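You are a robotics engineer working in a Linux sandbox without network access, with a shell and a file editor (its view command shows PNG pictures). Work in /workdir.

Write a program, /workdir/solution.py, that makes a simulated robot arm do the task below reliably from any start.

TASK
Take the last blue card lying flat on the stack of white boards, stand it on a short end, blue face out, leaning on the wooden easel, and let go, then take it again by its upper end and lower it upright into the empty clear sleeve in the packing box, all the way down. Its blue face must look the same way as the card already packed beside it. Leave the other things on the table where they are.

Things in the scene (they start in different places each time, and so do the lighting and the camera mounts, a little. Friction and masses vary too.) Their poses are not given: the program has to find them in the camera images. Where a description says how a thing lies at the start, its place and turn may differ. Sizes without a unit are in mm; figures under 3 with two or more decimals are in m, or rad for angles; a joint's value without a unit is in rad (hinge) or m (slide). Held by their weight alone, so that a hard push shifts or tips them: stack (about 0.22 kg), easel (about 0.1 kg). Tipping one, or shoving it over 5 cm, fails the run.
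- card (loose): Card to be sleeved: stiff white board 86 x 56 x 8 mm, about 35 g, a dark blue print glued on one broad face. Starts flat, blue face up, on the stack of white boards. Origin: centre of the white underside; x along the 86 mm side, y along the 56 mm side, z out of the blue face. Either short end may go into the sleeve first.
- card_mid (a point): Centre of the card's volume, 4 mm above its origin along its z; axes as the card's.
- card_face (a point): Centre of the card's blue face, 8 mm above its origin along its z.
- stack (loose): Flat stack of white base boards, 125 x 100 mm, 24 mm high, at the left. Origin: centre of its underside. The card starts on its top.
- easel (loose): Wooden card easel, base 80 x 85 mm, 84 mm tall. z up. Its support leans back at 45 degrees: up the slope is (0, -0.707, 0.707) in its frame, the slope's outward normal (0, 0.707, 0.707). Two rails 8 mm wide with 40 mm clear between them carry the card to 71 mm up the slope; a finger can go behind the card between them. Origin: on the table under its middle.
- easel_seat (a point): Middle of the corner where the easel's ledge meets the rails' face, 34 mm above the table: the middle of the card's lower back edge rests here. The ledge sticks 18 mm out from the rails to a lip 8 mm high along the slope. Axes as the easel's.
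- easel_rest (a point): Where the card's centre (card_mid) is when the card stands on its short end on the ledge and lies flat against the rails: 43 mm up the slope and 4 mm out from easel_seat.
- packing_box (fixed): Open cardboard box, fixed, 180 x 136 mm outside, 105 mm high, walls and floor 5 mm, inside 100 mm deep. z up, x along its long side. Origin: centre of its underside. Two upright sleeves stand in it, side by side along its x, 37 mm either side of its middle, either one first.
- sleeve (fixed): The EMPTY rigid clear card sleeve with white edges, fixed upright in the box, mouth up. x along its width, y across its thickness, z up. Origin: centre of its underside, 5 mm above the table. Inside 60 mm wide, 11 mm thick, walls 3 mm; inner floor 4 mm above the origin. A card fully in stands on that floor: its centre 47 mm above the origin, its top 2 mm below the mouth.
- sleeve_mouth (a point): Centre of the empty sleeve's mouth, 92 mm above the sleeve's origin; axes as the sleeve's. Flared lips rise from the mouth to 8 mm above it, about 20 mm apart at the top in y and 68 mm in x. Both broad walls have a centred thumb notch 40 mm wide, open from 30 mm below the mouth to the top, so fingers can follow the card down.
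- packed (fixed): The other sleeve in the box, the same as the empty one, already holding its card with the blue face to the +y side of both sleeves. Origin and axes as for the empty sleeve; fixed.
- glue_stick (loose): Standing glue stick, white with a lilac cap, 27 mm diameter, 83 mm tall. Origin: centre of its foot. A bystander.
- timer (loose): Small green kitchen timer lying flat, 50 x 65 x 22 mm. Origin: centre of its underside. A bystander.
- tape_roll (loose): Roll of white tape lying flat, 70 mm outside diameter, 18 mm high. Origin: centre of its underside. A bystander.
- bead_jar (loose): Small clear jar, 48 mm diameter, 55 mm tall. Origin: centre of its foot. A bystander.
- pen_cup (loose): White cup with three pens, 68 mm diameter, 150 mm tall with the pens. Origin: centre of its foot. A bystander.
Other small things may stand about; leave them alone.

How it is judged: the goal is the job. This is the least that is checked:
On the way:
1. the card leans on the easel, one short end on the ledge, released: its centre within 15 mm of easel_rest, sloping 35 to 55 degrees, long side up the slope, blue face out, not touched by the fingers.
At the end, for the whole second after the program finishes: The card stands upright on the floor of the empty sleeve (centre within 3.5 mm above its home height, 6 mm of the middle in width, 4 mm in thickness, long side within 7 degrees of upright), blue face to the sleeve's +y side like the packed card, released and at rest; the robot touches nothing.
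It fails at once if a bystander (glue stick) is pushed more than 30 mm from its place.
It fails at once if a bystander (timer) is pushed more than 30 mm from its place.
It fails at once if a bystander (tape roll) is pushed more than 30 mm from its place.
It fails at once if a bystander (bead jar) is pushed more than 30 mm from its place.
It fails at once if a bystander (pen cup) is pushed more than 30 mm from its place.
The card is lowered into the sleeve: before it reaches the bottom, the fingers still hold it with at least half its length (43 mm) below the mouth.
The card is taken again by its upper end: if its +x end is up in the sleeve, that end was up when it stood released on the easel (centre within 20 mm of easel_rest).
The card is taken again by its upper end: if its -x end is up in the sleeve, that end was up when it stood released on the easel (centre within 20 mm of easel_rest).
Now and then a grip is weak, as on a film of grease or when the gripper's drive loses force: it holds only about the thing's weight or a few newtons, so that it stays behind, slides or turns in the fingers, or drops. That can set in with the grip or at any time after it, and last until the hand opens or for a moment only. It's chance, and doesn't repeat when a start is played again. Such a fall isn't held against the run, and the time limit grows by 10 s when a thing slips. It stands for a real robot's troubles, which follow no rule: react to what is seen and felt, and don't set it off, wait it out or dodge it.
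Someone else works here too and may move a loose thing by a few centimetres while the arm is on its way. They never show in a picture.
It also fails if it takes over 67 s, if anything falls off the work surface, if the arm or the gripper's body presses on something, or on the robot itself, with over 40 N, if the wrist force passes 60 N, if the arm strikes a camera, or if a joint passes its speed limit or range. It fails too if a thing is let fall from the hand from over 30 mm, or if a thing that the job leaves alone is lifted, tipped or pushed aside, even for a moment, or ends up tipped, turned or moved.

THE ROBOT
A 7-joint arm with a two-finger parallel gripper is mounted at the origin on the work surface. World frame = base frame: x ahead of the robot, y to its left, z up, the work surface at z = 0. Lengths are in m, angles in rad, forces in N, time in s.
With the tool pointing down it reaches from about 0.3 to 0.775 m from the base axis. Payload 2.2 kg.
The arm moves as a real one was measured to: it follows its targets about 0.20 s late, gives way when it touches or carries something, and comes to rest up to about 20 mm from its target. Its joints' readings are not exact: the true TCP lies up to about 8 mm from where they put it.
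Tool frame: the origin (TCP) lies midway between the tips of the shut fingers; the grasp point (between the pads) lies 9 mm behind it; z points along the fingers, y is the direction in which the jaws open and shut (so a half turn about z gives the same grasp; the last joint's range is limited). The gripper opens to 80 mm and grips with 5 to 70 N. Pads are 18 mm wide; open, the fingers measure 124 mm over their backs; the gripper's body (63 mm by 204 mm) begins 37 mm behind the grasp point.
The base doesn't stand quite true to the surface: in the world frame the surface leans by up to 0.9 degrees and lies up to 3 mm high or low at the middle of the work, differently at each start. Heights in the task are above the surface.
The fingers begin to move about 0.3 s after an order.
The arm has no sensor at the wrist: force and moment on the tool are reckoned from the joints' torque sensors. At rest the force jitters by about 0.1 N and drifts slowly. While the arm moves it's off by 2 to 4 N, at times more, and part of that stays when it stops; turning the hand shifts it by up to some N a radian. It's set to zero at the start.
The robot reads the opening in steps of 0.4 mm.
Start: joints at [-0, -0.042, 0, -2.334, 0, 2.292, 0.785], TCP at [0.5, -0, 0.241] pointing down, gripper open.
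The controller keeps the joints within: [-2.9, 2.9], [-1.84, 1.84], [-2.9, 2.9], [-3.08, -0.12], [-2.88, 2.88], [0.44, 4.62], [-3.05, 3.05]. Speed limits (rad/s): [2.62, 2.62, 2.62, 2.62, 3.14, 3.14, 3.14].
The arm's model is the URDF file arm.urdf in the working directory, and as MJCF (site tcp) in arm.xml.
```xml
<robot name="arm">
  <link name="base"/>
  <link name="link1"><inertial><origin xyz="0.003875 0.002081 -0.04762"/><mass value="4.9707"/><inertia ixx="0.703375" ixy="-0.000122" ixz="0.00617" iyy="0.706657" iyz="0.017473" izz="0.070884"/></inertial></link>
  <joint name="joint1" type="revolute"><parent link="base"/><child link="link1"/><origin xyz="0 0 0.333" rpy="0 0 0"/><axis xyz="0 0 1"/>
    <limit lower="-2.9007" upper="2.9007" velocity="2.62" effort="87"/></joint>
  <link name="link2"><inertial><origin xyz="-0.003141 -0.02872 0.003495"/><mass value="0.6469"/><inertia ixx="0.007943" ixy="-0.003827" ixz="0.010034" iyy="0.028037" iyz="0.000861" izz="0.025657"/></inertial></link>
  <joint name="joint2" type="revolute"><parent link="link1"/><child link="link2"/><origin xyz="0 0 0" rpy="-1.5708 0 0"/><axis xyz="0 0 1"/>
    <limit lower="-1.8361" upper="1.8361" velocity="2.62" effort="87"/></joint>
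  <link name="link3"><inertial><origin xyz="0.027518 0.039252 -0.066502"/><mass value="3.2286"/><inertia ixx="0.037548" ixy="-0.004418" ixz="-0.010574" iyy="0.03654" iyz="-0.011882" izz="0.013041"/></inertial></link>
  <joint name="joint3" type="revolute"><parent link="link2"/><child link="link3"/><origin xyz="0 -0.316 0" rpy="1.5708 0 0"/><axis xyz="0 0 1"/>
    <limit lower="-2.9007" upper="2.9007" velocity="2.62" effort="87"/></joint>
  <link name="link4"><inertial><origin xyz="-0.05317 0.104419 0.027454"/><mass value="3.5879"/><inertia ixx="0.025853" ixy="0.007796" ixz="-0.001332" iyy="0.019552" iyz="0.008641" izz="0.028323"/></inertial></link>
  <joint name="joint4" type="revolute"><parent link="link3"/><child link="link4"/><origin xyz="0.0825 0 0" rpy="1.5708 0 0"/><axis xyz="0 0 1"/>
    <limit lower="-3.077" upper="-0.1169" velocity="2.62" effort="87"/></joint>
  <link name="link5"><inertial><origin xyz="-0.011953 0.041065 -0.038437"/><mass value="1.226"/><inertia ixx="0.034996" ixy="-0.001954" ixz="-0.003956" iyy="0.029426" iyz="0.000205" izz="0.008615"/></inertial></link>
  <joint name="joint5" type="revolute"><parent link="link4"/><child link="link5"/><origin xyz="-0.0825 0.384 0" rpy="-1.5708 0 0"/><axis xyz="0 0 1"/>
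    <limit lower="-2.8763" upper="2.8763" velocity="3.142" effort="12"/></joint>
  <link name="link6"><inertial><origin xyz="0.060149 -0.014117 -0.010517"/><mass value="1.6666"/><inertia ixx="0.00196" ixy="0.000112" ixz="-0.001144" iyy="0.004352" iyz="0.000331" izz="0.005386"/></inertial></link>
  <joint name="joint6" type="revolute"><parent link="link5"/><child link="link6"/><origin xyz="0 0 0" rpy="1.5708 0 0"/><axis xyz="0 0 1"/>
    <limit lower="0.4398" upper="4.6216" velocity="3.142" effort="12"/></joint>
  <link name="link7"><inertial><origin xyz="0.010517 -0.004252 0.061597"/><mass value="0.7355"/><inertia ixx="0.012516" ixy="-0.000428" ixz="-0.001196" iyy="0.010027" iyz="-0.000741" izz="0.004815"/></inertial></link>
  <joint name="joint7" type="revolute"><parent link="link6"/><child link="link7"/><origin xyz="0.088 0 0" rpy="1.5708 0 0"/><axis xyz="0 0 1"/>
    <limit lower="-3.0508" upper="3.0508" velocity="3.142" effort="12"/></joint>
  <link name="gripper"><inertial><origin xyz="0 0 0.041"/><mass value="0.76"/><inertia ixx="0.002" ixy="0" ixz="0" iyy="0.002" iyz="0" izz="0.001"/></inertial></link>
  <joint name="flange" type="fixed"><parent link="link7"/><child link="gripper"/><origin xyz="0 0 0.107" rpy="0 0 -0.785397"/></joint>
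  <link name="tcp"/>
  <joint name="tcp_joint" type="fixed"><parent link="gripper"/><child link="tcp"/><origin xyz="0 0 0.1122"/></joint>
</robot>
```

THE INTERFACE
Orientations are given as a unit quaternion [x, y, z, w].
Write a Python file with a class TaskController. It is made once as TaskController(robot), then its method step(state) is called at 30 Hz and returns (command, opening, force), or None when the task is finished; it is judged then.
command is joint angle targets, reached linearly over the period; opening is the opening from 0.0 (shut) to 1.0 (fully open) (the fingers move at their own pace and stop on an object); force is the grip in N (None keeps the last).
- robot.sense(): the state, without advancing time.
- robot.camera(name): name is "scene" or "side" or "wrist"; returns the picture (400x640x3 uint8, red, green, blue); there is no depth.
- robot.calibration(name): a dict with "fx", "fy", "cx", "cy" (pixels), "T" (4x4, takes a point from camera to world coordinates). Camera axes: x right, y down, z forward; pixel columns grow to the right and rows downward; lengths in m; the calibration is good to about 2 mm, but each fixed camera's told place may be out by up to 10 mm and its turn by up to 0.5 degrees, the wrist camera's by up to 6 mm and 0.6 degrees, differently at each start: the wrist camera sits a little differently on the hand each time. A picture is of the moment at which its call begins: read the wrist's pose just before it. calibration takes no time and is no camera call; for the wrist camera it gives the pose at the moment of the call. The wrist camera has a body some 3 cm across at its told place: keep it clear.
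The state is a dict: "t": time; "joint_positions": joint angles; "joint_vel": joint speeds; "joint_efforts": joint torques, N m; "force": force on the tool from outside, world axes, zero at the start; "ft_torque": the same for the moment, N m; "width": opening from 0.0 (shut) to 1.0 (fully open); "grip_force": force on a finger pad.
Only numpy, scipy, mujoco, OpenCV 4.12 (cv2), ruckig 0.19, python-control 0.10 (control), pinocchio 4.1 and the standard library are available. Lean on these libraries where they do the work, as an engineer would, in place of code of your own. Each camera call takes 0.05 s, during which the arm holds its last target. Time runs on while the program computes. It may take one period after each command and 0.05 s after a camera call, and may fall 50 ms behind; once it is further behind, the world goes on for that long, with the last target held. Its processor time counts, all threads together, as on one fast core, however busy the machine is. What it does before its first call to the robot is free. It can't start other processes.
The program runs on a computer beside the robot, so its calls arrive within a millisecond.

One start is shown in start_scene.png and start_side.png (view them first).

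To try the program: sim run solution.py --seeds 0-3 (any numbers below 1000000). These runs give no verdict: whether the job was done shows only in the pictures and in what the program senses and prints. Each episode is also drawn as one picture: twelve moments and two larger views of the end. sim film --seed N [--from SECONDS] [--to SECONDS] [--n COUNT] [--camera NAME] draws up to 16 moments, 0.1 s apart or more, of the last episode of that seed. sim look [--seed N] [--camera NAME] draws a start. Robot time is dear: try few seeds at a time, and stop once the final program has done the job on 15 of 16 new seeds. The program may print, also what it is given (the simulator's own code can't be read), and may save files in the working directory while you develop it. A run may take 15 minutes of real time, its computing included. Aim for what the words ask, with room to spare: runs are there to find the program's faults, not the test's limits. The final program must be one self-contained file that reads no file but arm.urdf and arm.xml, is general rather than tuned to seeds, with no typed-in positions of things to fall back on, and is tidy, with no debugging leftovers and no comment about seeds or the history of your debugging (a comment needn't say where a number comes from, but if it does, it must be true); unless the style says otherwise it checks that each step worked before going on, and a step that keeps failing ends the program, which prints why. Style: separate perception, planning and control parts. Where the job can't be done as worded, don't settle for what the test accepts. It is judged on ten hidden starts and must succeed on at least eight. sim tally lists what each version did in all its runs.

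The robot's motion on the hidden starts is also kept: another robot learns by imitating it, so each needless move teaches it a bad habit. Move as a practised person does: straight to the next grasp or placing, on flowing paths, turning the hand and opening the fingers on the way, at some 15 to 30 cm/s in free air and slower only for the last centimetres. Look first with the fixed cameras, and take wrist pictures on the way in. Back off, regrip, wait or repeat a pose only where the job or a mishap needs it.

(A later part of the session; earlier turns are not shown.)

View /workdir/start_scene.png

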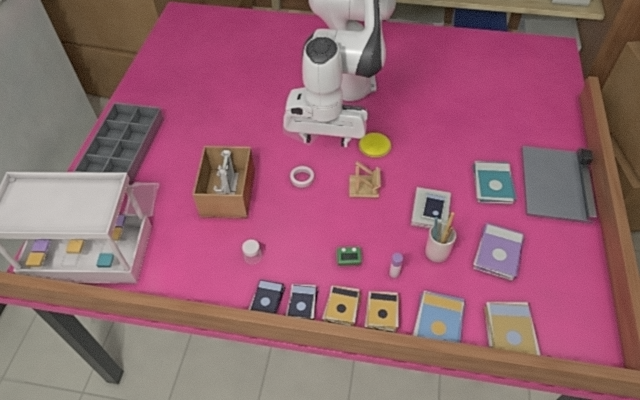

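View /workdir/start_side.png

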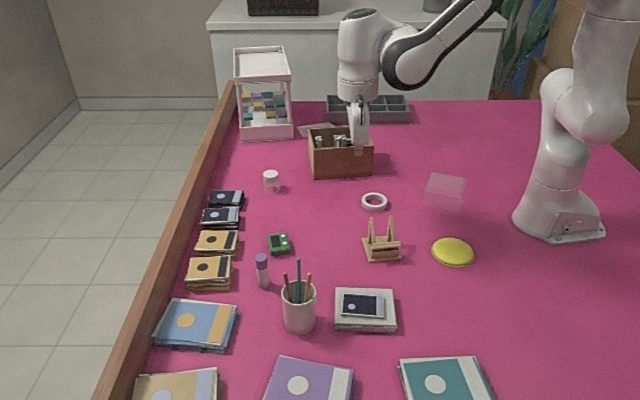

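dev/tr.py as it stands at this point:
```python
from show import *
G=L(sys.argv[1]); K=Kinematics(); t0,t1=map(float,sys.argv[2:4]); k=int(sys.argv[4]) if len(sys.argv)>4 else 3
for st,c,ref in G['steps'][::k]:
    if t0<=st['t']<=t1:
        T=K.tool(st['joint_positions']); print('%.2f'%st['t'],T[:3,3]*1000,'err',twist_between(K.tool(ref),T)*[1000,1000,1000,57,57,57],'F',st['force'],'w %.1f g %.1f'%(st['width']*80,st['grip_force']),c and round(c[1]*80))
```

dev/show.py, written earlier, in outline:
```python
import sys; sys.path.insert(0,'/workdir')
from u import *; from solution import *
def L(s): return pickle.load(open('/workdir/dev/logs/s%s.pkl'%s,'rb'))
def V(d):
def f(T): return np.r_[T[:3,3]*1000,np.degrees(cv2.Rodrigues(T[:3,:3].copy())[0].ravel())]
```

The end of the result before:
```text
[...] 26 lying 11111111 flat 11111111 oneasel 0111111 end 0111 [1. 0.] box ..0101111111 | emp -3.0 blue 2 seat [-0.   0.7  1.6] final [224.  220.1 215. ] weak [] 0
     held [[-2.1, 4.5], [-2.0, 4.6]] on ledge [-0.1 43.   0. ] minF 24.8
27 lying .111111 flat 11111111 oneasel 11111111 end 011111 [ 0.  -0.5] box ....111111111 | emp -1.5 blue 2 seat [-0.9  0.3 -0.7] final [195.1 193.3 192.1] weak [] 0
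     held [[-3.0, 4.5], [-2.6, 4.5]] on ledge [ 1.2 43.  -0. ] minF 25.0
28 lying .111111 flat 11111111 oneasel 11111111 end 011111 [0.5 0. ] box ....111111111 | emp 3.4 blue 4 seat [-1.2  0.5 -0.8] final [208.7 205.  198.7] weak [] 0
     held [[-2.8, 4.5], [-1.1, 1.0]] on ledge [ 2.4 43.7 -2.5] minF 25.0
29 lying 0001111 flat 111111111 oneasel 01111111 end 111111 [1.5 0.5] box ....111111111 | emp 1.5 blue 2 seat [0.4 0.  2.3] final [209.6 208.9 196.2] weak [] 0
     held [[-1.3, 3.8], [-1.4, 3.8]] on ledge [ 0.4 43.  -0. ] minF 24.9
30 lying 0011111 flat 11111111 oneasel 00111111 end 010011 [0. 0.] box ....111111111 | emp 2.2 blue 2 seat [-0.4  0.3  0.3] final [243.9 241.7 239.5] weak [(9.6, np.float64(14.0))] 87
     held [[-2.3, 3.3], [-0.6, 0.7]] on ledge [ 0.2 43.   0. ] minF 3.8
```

```bash
cd /workdir; python dev/tr.py 19 2.3 3.2 1; python dev/show.py 19 0 3 | grep lying; python dev/show.py 28 3 6 | grep held;  python dev/show.py 30 3 7.5; cp dev/v.png dev/b.png; python dev/show.py 21 6 9; python dev/tr.py 30 9.4 10.4 2
```

View /workdir/dev/v.png

View /workdir/dev/b.png

```text
2.32 [504.3 299.   68.3] err [ 0.8 -1.4  0.5 -0.1 -0.  -0.1] F [ 0.9 -0.6 -1. ] w 79.8 g 0.0 80
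2.35 [503.9 303.   64.8] err [ 1.2 -5.2  5.1 -0.1  0.1  0. ] F [ 0.5  1.6 -1.5] w 79.8 g 0.0 80
2.43 [502.6 310.3  57.3] err [ 0.2  0.2  0.3 -0.1 -0.  -0.1] F [-0.3  1.4 -1.4] w 79.8 g 0.0 80
2.47 [502.2 311.9  54.8] err [ 0.   0.5  0.2 -0.1 -0.1 -0.2] F [-0.1  1.1 -0.7] w 79.8 g 0.0 80
2.50 [502.  312.8  52.5] err [-0.1  0.7  0.1 -0.1 -0.1 -0.2] F [ 0.9  0.7 -1.1] w 79.8 g 0.0 80
2.53 [501.9 313.1  50.4] err [-0.1  0.7  0.1 -0.1 -0.  -0.1] F [ 0.3  1.7 -2.6] w 79.8 g 0.0 80
2.57 [501.9 312.9  48.4] err [-0.1  0.5  0.1 -0.1 -0.  -0.1] F [ 0.7  0.9 -0.7] w 79.8 g 0.0 80
2.60 [501.9 312.5  46.4] err [-0.   0.1  0.1 -0.1 -0.  -0.1] F [ 1.1  0.6 -0.6] w 79.8 g 0.0 80
2.63 [502.  312.   44.4] err [ 0.1 -0.4  0.1 -0.1 -0.  -0.1] F [ 1.3  1.4 -0.6] w 79.8 g 0.0 80
2.67 [502.  311.6  42.4] err [ 0.4 -0.7  3.1 -0.1 -0.  -0. ] F [0.8 0.5 0.5] w 79.8 g 0.0 80
2.75 [502.  310.7  37.4] err [ 0.5 -1.5  0.  -0.1  0.  -0.1] F [ 1.   0.2 -1.6] w 79.8 g 0.0 80
2.78 [501.9 310.6  35.3] err [ 0.5 -1.6 -0.1 -0.1  0.  -0.1] F [ 1.2 -0.1 -0.5] w 79.8 g 0.0 80
2.82 [501.7 310.5  33.3] err [ 0.5 -1.6 -0.2 -0.1  0.  -0.1] F [ 0.8  0.9 -0.7] w 79.8 g 0.0 80
2.85 [501.6 310.5  31.6] err [ 0.4 -1.5 -0.2 -0.1  0.  -0.1] F [0.3 0.6 2. ] w 79.8 g 0.8 80
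2.88 [501.7 310.8  30.5] err [0. 0. 0. 0. 0. 0.] F [-2.1 -2.6  8.1] w 79.8 g 4.5 80
2.92 [502.  311.   30.5] err [ 0.3  0.2 -0.   0.1 -0.1 -0. ] F [-0.6  0.1  3.2] w 79.8 g 1.9 80
2.95 [502.2 311.1  30.7] err [ 0.5  0.3  0.1  0.1 -0.1 -0. ] F [-0.4 -0.5  3.8] w 79.8 g 1.4 80
2.98 [502.3 311.2  30.8] err [ 0.6  0.4  0.2  0.1 -0.2 -0. ] F [0.2 0.  3.5] w 79.8 g 1.3 80
3.02 [502.3 311.1  31. ] err [ 0.6  0.3  0.2  0.1 -0.2 -0. ] F [0.9 0.7 1.1] w 79.8 g 0.6 80
3.05 [502.2 311.   31.6] err [ 0.5  0.1  0.1  0.  -0.1 -0. ] F [ 1.6  1.2 -1.3] w 79.8 g 0.0 80
3.08 [501.9 310.8  32.8] err [ 0.3 -0.1 -0.3 -0.  -0.1 -0.1] F [ 0.7  0.2 -2.7] w 79.8 g 0.0 80
3.12 [501.6 310.7  35.1] err [ 0.1 -0.2 -0.8 -0.1  0.  -0. ] F [ 0.9  0.8 -4.3] w 79.8 g 0.0 80
3.15 [501.4 310.8  38.8] err [-0.  -0.3 -1.2 -0.1  0.1 -0. ] F [ 0.9  0.1 -4.2] w 79.8 g 0.0 80
3.18 [501.2 310.9  44.1] err [-0.  -0.3 -1.5 -0.1  0.1 -0. ] F [ 0.1  1.  -4.3] w 79.8 g 0.0 80
0.82 see_lying_card        1 [508.3 300.2  22.8  -0.   -0.1 -12.3] [0.39, 1.0] 0.012 [498.   0. 238.]
1.13 see_lying_card        1 [508.5 308.2  19.9  -0.2  -0.1 -11.8] [0.63, 0.91] 0.004 [498.  46. 214.]
1.45 see_lying_card        1 [506.3 313.6  19.6   0.   -0.1 -12.6] [0.68, 1.0] 0.003 [502. 121. 176.]
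1.77 see_lying_card        1 [503.7 317.6  17.   -0.2  -0.  -12.4] [0.63, 0.89] 0.004 [505. 198. 139.]
2.08 see_lying_card        1 [502.1 312.5  23.8   0.    0.2 -12.7] [0.48, 0.99] 0.016 [505. 263. 102.]
2.40 see_lying_card        1 [500.8 311.9  23.2  -0.1   0.3 -13.2] [0.81, 0.87] 0.006 [504. 303.  65.]
2.72 see_lying_card        1 [500.8 309.9  25.8   0.1  -0.3 -12.9] [0.79, 1.0] 0.007 [502. 312.  42.]
3.72 see_card_held_flat    1 [ -2.8   0.1   4.5 177.6   0.4  29.3] [1.0] 0.004 [516. 309.  32.]
4.03 see_card_held_flat    1 [ -2.8   0.1   4.4 177.5   0.3  29.5] [1.0] 0.003 [516. 307.  60.]
4.35 see_card_held_flat    1 [ -2.8   0.1   4.4 177.5   0.3  29.9] [1.0] 0.003 [522. 279.  91.]
4.67 see_card_held_flat    1 [  -2.8   -0.1    4.5 -177.5   -0.3  -30. ] [1.0] 0.002 [532. 241. 116.]
4.98 see_card_held_flat    1 [  -2.6   -0.1    4.5 -177.6   -0.5  -29. ] [1.0] 0.003 [542. 196. 126.]
5.30 see_card_held_flat    1 [  -2.5   -0.1    4.3 -177.5   -0.4  -29.3] [1.0] 0.002 [555. 143. 118.]
5.62 see_card_held_flat    1 [  -1.1    0.9    1.  -177.5   -0.5  -29.1] [0.95] 0.002 [565. 110. 100.]
5.93 see_card_held_flat    1 [  -1.1    0.9    1.  -177.5   -0.5  -29.1] None 0.000 [563. 113.  78.]
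3.46 see_card_held_flat    1 [  -2.3   -0.1    3.3 -177.2   -0.1  -31.4] [1.0] 0.002 [456. 267.  24.]
3.77 see_card_held_flat    1 [ -2.2  -0.1   3.4 177.4   0.3  30.2] [1.0] 0.002 [455. 265.  53.]
4.09 see_card_held_flat    1 [  -2.4   -0.1    3.3 -177.1   -0.1  -31.4] [1.0] 0.000 [455. 242.  79.]
4.09 see_easel             1 [459.4  53.4  -3.7  -0.1  -0.7   1.3] [0.83] 0.007 [455. 242.  79.]
4.41 see_card_held_flat    1 [ -2.2  -0.1   3.3 177.3   0.2  30.6] [0.98] 0.000 [456. 212.  97.]
4.41 see_easel             1 [459.9  51.9  -2.6  -0.1  -0.1  -0.7] [0.71] 0.016 [456. 212.  97.]
4.72 see_card_held_flat    1 [  -2.2   -0.1    3.  -177.1   -0.1  -31.3] [0.99] 0.000 [457. 171. 118.]
4.72 see_easel             1 [460.9  49.   -2.3  -0.1  -0.3  -0.3] [0.83] 0.004 [457. 171. 118.]
5.04 see_card_held_flat    1 [  -2.1   -0.1    3.2 -177.4   -0.1  -30.1] [1.0] 0.000 [459. 112. 115.]
5.04 see_easel             1 [460.9  48.9  -2.1  -0.   -0.1  -0.8] [0.73] 0.016 [459. 112. 115.]
5.36 see_card_held_flat    1 [  -0.6    0.6    0.7 -177.7   -0.4  -28.1] [0.91] 0.000 [460.  53. 105.]
5.36 see_easel             1 [461.2  50.4  -1.5  -0.2  -1.1   0.9] [0.78] 0.007 [460.  53. 105.]
5.67 see_card_held_flat    1 [  -0.6    0.6    0.7 -177.7   -0.4  -28.1] None 0.000 [461.  43.  77.]
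5.67 see_easel             1 [460.4  52.7  -1.6  -0.7  -1.3   0.5] [0.93] 0.008 [461.  43.  77.]
6.46 see_easel             0 [460.4  52.7  -1.6  -0.7  -1.3   0.5] [0.66] 0.027 [460.  49.  67.]
6.46 see_card_on_easel     0 [459.   50.   62.8 -36.8  34.6  84.8] [0.66] 0.027 [460.  49.  67.]
6.78 see_easel             0 [460.4  52.7  -1.6  -0.7  -1.3   0.5] [0.65] 0.024 [459.  57.  84.]
6.78 see_card_on_easel     0 [459.   50.   62.8 -36.8  34.6  84.8] [0.65] 0.024 [459.  57.  84.]
7.09 see_easel             1 [456.1  47.4  -0.9  -0.7  -0.4  -3.7] [0.98] 0.009 [459.  50. 101.]
7.09 see_card_on_easel     1 [455.2  44.9  63.5 -34.6  36.2  81.1] [0.57, 1.0] 0.013 [459.  50. 101.]
7.41 see_easel             1 [454.8  46.4   1.1   0.1  -0.3  -4.1] [0.85] 0.005 [458.  42. 114.]
7.41 see_card_on_easel     1 [454.   42.9  65.5 -33.8  35.8  81. ] [0.56, 1.0] 0.013 [458.  42. 114.]
6.01 see_card_held_flat    1 [ -2.5  -0.2   4.3   0.  160.2   0.4] [1.0] 0.000 [485.   2. 107.]
6.01 see_easel             1 [484.7   5.1   5.5  -0.8  -0.5  -3.9] [0.86] 0.008 [485.   2. 107.]
6.33 see_card_held_flat    1 [ -2.5  -0.2   4.3   0.  160.2   0.4] None 0.000 [485.   2.  81.]
6.33 see_easel             1 [483.9   5.8   5.5  -1.1  -0.5  -4. ] [0.95] 0.005 [485.   2.  81.]
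7.04 see_easel             1 [484.1   6.4   5.4  -1.1  -0.4  -3.9] [0.95] 0.005 [485.   7.  75.]
7.04 see_card_on_easel     1 [484.5  11.   60.1 -37.  -35.6 -88.9] [0.48, 1.0] 0.017 [485.   7.  75.]
7.36 see_easel             1 [485.    5.6   5.4  -0.9  -0.5  -3.9] [0.96] 0.008 [485.  16.  94.]
7.36 see_card_on_easel     1 [485.4  10.   60.1 -36.8 -35.5 -89. ] [0.44, 1.0] 0.022 [485.  16.  94.]
7.67 see_easel             1 [484.6   2.7   5.2  -0.2  -0.4  -4.2] [0.89] 0.007 [485.   8. 108.]
7.67 see_card_on_easel     1 [484.3   6.5  59.9 -36.5 -34.8 -89.5] [0.54, 1.0] 0.011 [485.   8. 108.]
7.99 see_easel             1 [482.6   0.7   4.7  -0.9  -0.4  -4.7] [0.89] 0.008 [484.   1. 119.]
7.99 see_card_on_easel     1 [482.4   5.2  59.4 -37.1 -35.2 -89.7] [0.61, 1.0] 0.016 [484.   1. 119.]
8.31 see_easel             1 [479.5  -0.8   3.4  -0.2   0.   -4.7] [0.86] 0.006 [481. -13. 124.]
8.31 see_card_on_easel     1 [479.7   3.   58.2 -36.9 -34.4 -89.7] [0.86] 0.006 [481. -13. 124.]
8.62 see_easel             1 [475.5   2.3  -0.7  -0.6   0.6  -4.7] [0.92] 0.006 [477. -33. 113.]
8.62 see_card_on_easel     1 [476.2   6.4  54.  -37.6 -34.2 -89.4] [0.92] 0.006 [477. -33. 113.]
8.94 see_easel             1 [475.3   3.3  -0.4  -0.4   0.8  -4.8] [0.81] 0.009 [474. -28.  94.]
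8.94 see_card_on_easel     1 [476.1   7.3  54.3 -37.7 -33.9 -89.4] [0.81] 0.010 [474. -28.  94.]
9.44 [447.1  30.5  79.8] err [ 0.8  0.9  1.9  0.1 -0.1  0.1] F [-0.5 -0.5  0.6] w 7.7 g 25.0 0
9.51 [447.1  30.4  79.9] err [ 0.8  0.7  1.9  0.1 -0.1  0.1] F [-1.3 -0.3  0.2] w 7.7 g 25.0 0
9.62 [446.7  29.   79.9] err [ 0.4 -0.   0.3 -0.1 -0.1  0. ] F [-1.1  0.3 -0.3] w 7.7 g 14.0 0
9.69 [446.4  27.4  81.8] err [ 0.1 -0.3 -1.5 -0.3 -0.   0. ] F [-1.6  1.5 -0.4] w 8.1 g 3.8 0
9.76 [446.   24.8  86.8] err [-0.3 -0.4 -2.9 -0.3  0.1  0.1] F [-2.3  0.5 -1.6] w 8.1 g 3.4 0
9.82 [446.9  20.2  95.3] err [-0.3 -0.9 -3.1 -0.3  0.2  0.1] F [-1.7  0.1 -2.3] w 8.1 g 3.4 0
9.94 [452.5   7.3 117.4] err [ 1.1 -2.4 -1.8 -0.5  0.1  0.2] F [-2.4 -0.7 -1.7] w 8.1 g 3.4 0
10.01 [458.2   0.6 134.2] err [ 2.7 -0.7  0.6 -0.2 -0.2 -0.1] F [-0.7  1.3 -0.6] w 8.1 g 3.4 0
10.07 [462.3  -7.1 149.7] err [ 2.5  0.4  1.5 -0.2 -0.2  0. ] F [-0.1  0.7  0.6] w 8.1 g 3.4 0
10.14 [466.4 -16.4 162.5] err [ 1.6  0.8  1.7 -0.3 -0.2  0.1] F [-0.7  1.3  2.4] w 8.1 g 3.4 0
10.26 [476.1 -39.5 175.4] err [ 0.3 -0.6  0.5 -0.5  0.   0.2] F [-1.5  2.7  1.8] w 8.1 g 3.4 0
10.32 [483.  -55.4 178.6] err [-0.1 -1.4 -0.8 -0.3  0.1 -0. ] F [-0.9 -0.3 -0.4] w 8.1 g 3.4 0
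10.39 [490.4 -71.6 181.1] err [-0.4 -1.9 -2.1 -0.1  0.1 -0. ] F [-0.5  0.6  0.2] w 8.1 g 3.4 0
```

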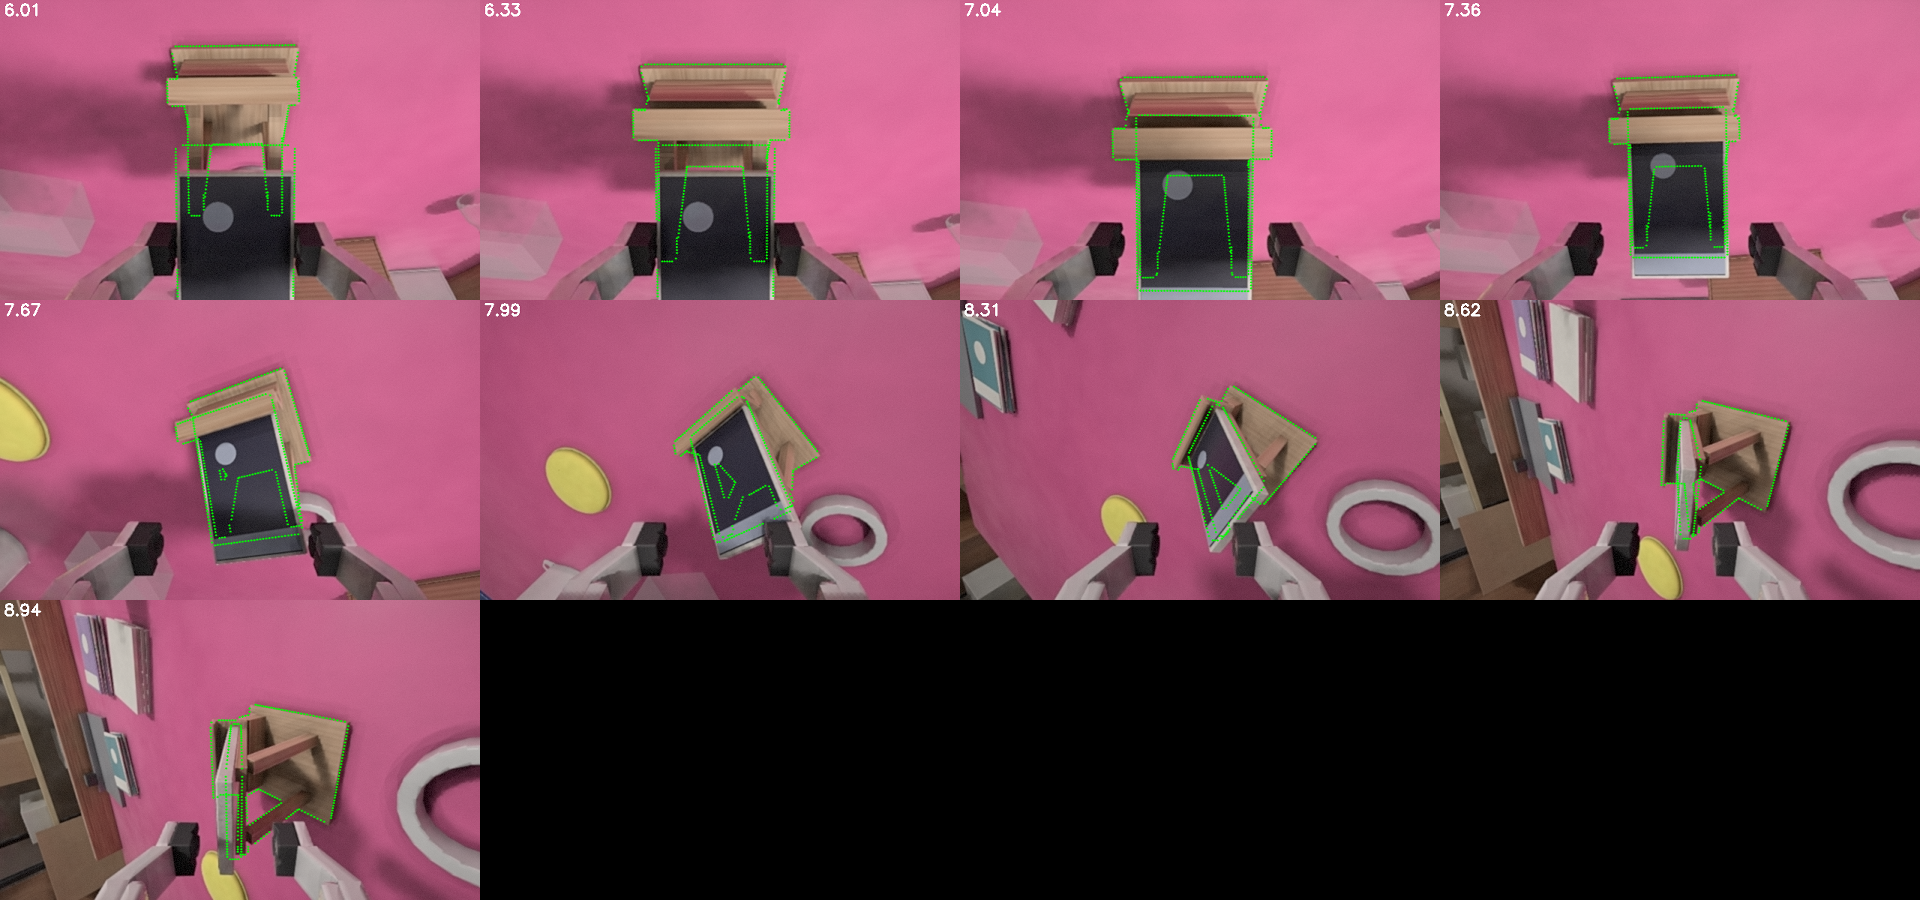

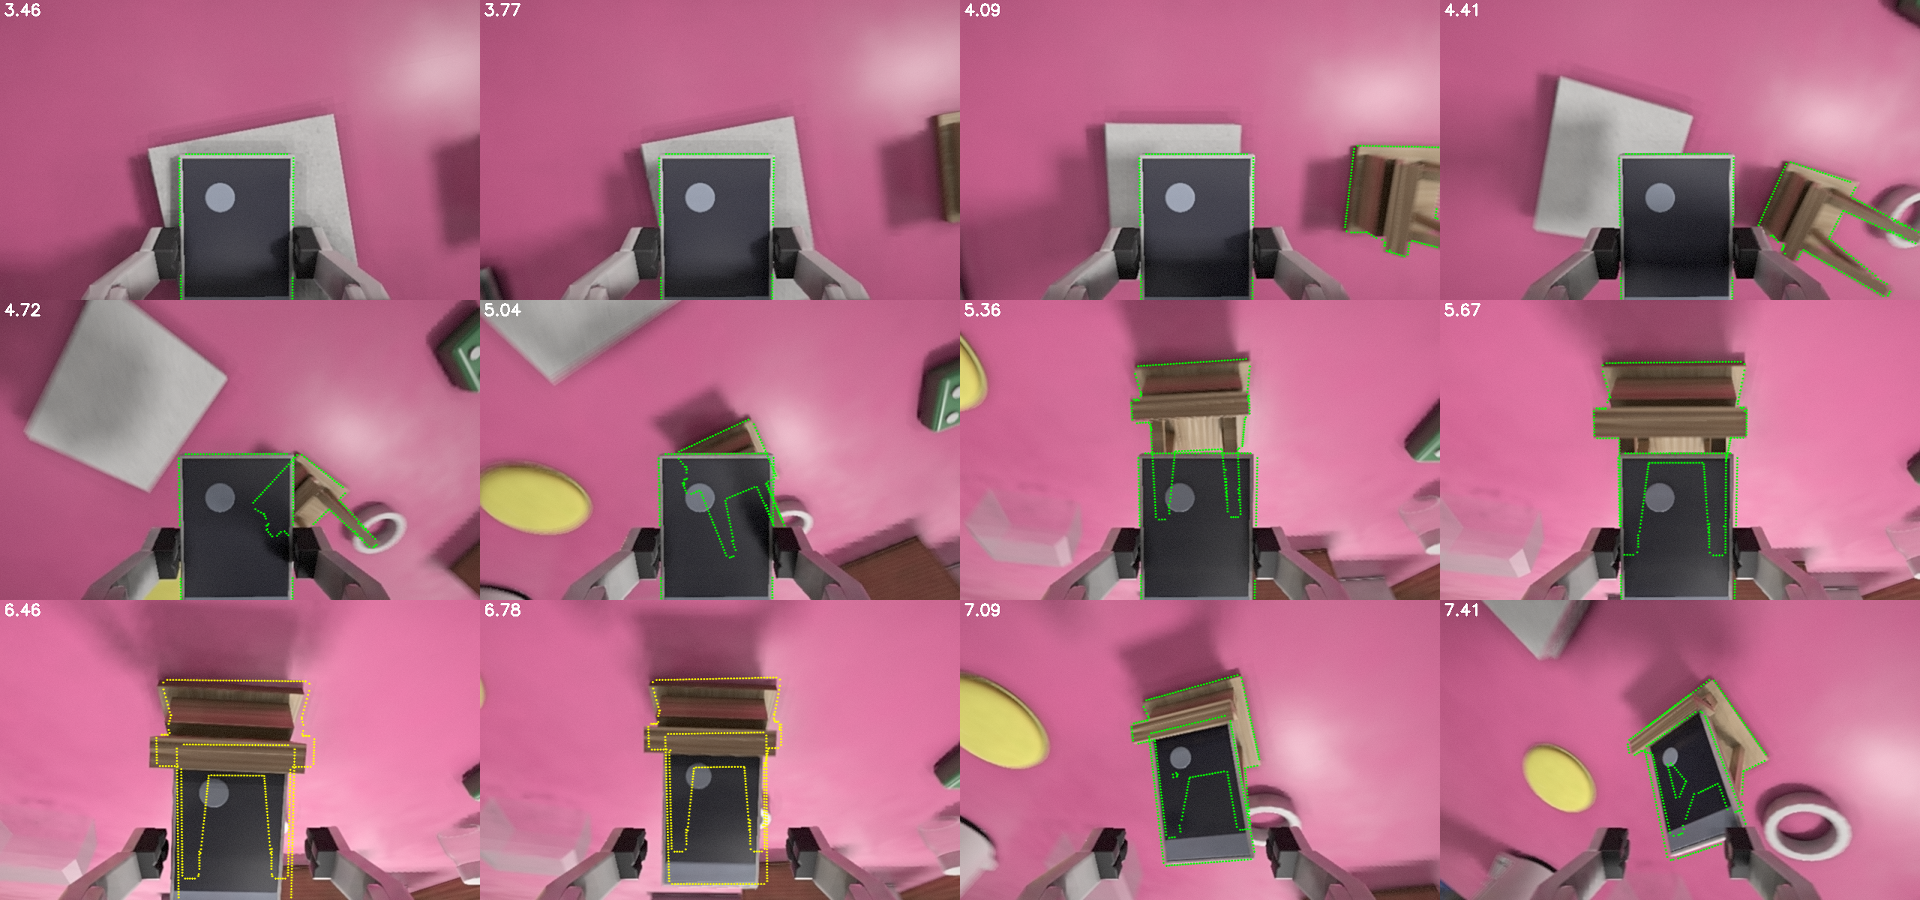

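```bash
cd /workdir; cat > dev/z6.py <<'E'
from show import *
obs=[]
for s in range(7,31):
    G=L(s)
    for c in G['calls']:
        if c['n']=='see_easel' and c['note'] is not None and c['v']>2:
            v=V(G['views'][c['v']])
            for o in G['calls']:
                if o['v']==c['v'] and o['n']=='see_card_held_flat': v=v.behind(CARD,v.tool@o['held'])
                if o['v']==c['v'] and o['n']=='see_card_on_easel': v=v.behind(CARD,o['card'])
            v.image=None; t=sum(v.rgb); w=V(G['views'][c['v']]).wood; v.rgb=None
            r=[]
            for ch in (w,w*400/(t+100),w*600/(t+300),w*340/(t+40),np.minimum(w*400/(t+100),22)*1.5):
                T,q=fit_outline(v,EASEL,ch,c['easel'],levelled(c['easel']),Eyes.ON_TABLE,(8,4,3),bloom=WOOD_BLOOM); r.append([q,*(T[:3,3]-c['easel'][:3,3])*1000])
            obs.append(r)
O=np.array(obs); np.set_printoptions(precision=2)
print(len(O)); print(np.percentile(O[:,:,0],[1,5,10,25,50],axis=0).T); print(O[:,:,1:].mean(0),O[:,:,1:].std(0))
E
python dev/z6.py
```

```text
488
[[0.54 0.7  0.8  0.87 0.93]
 [0.58 0.68 0.74 0.79 0.85]
 [0.59 0.72 0.77 0.82 0.88]
 [0.55 0.66 0.73 0.78 0.83]
 [0.62 0.73 0.77 0.81 0.87]]
[[-0.02 -0.03  0.03]
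 [ 0.38  0.11  1.02]
 [ 0.3   0.07  0.77]
 [ 0.42  0.12  1.11]
 [ 0.41  0.18  1.13]] [[0.48 0.66 0.44]
 [0.8  1.08 1.46]
 [0.68 0.9  1.1 ]
 [0.85 1.15 1.63]
 [0.78 1.09 1.43]]
```

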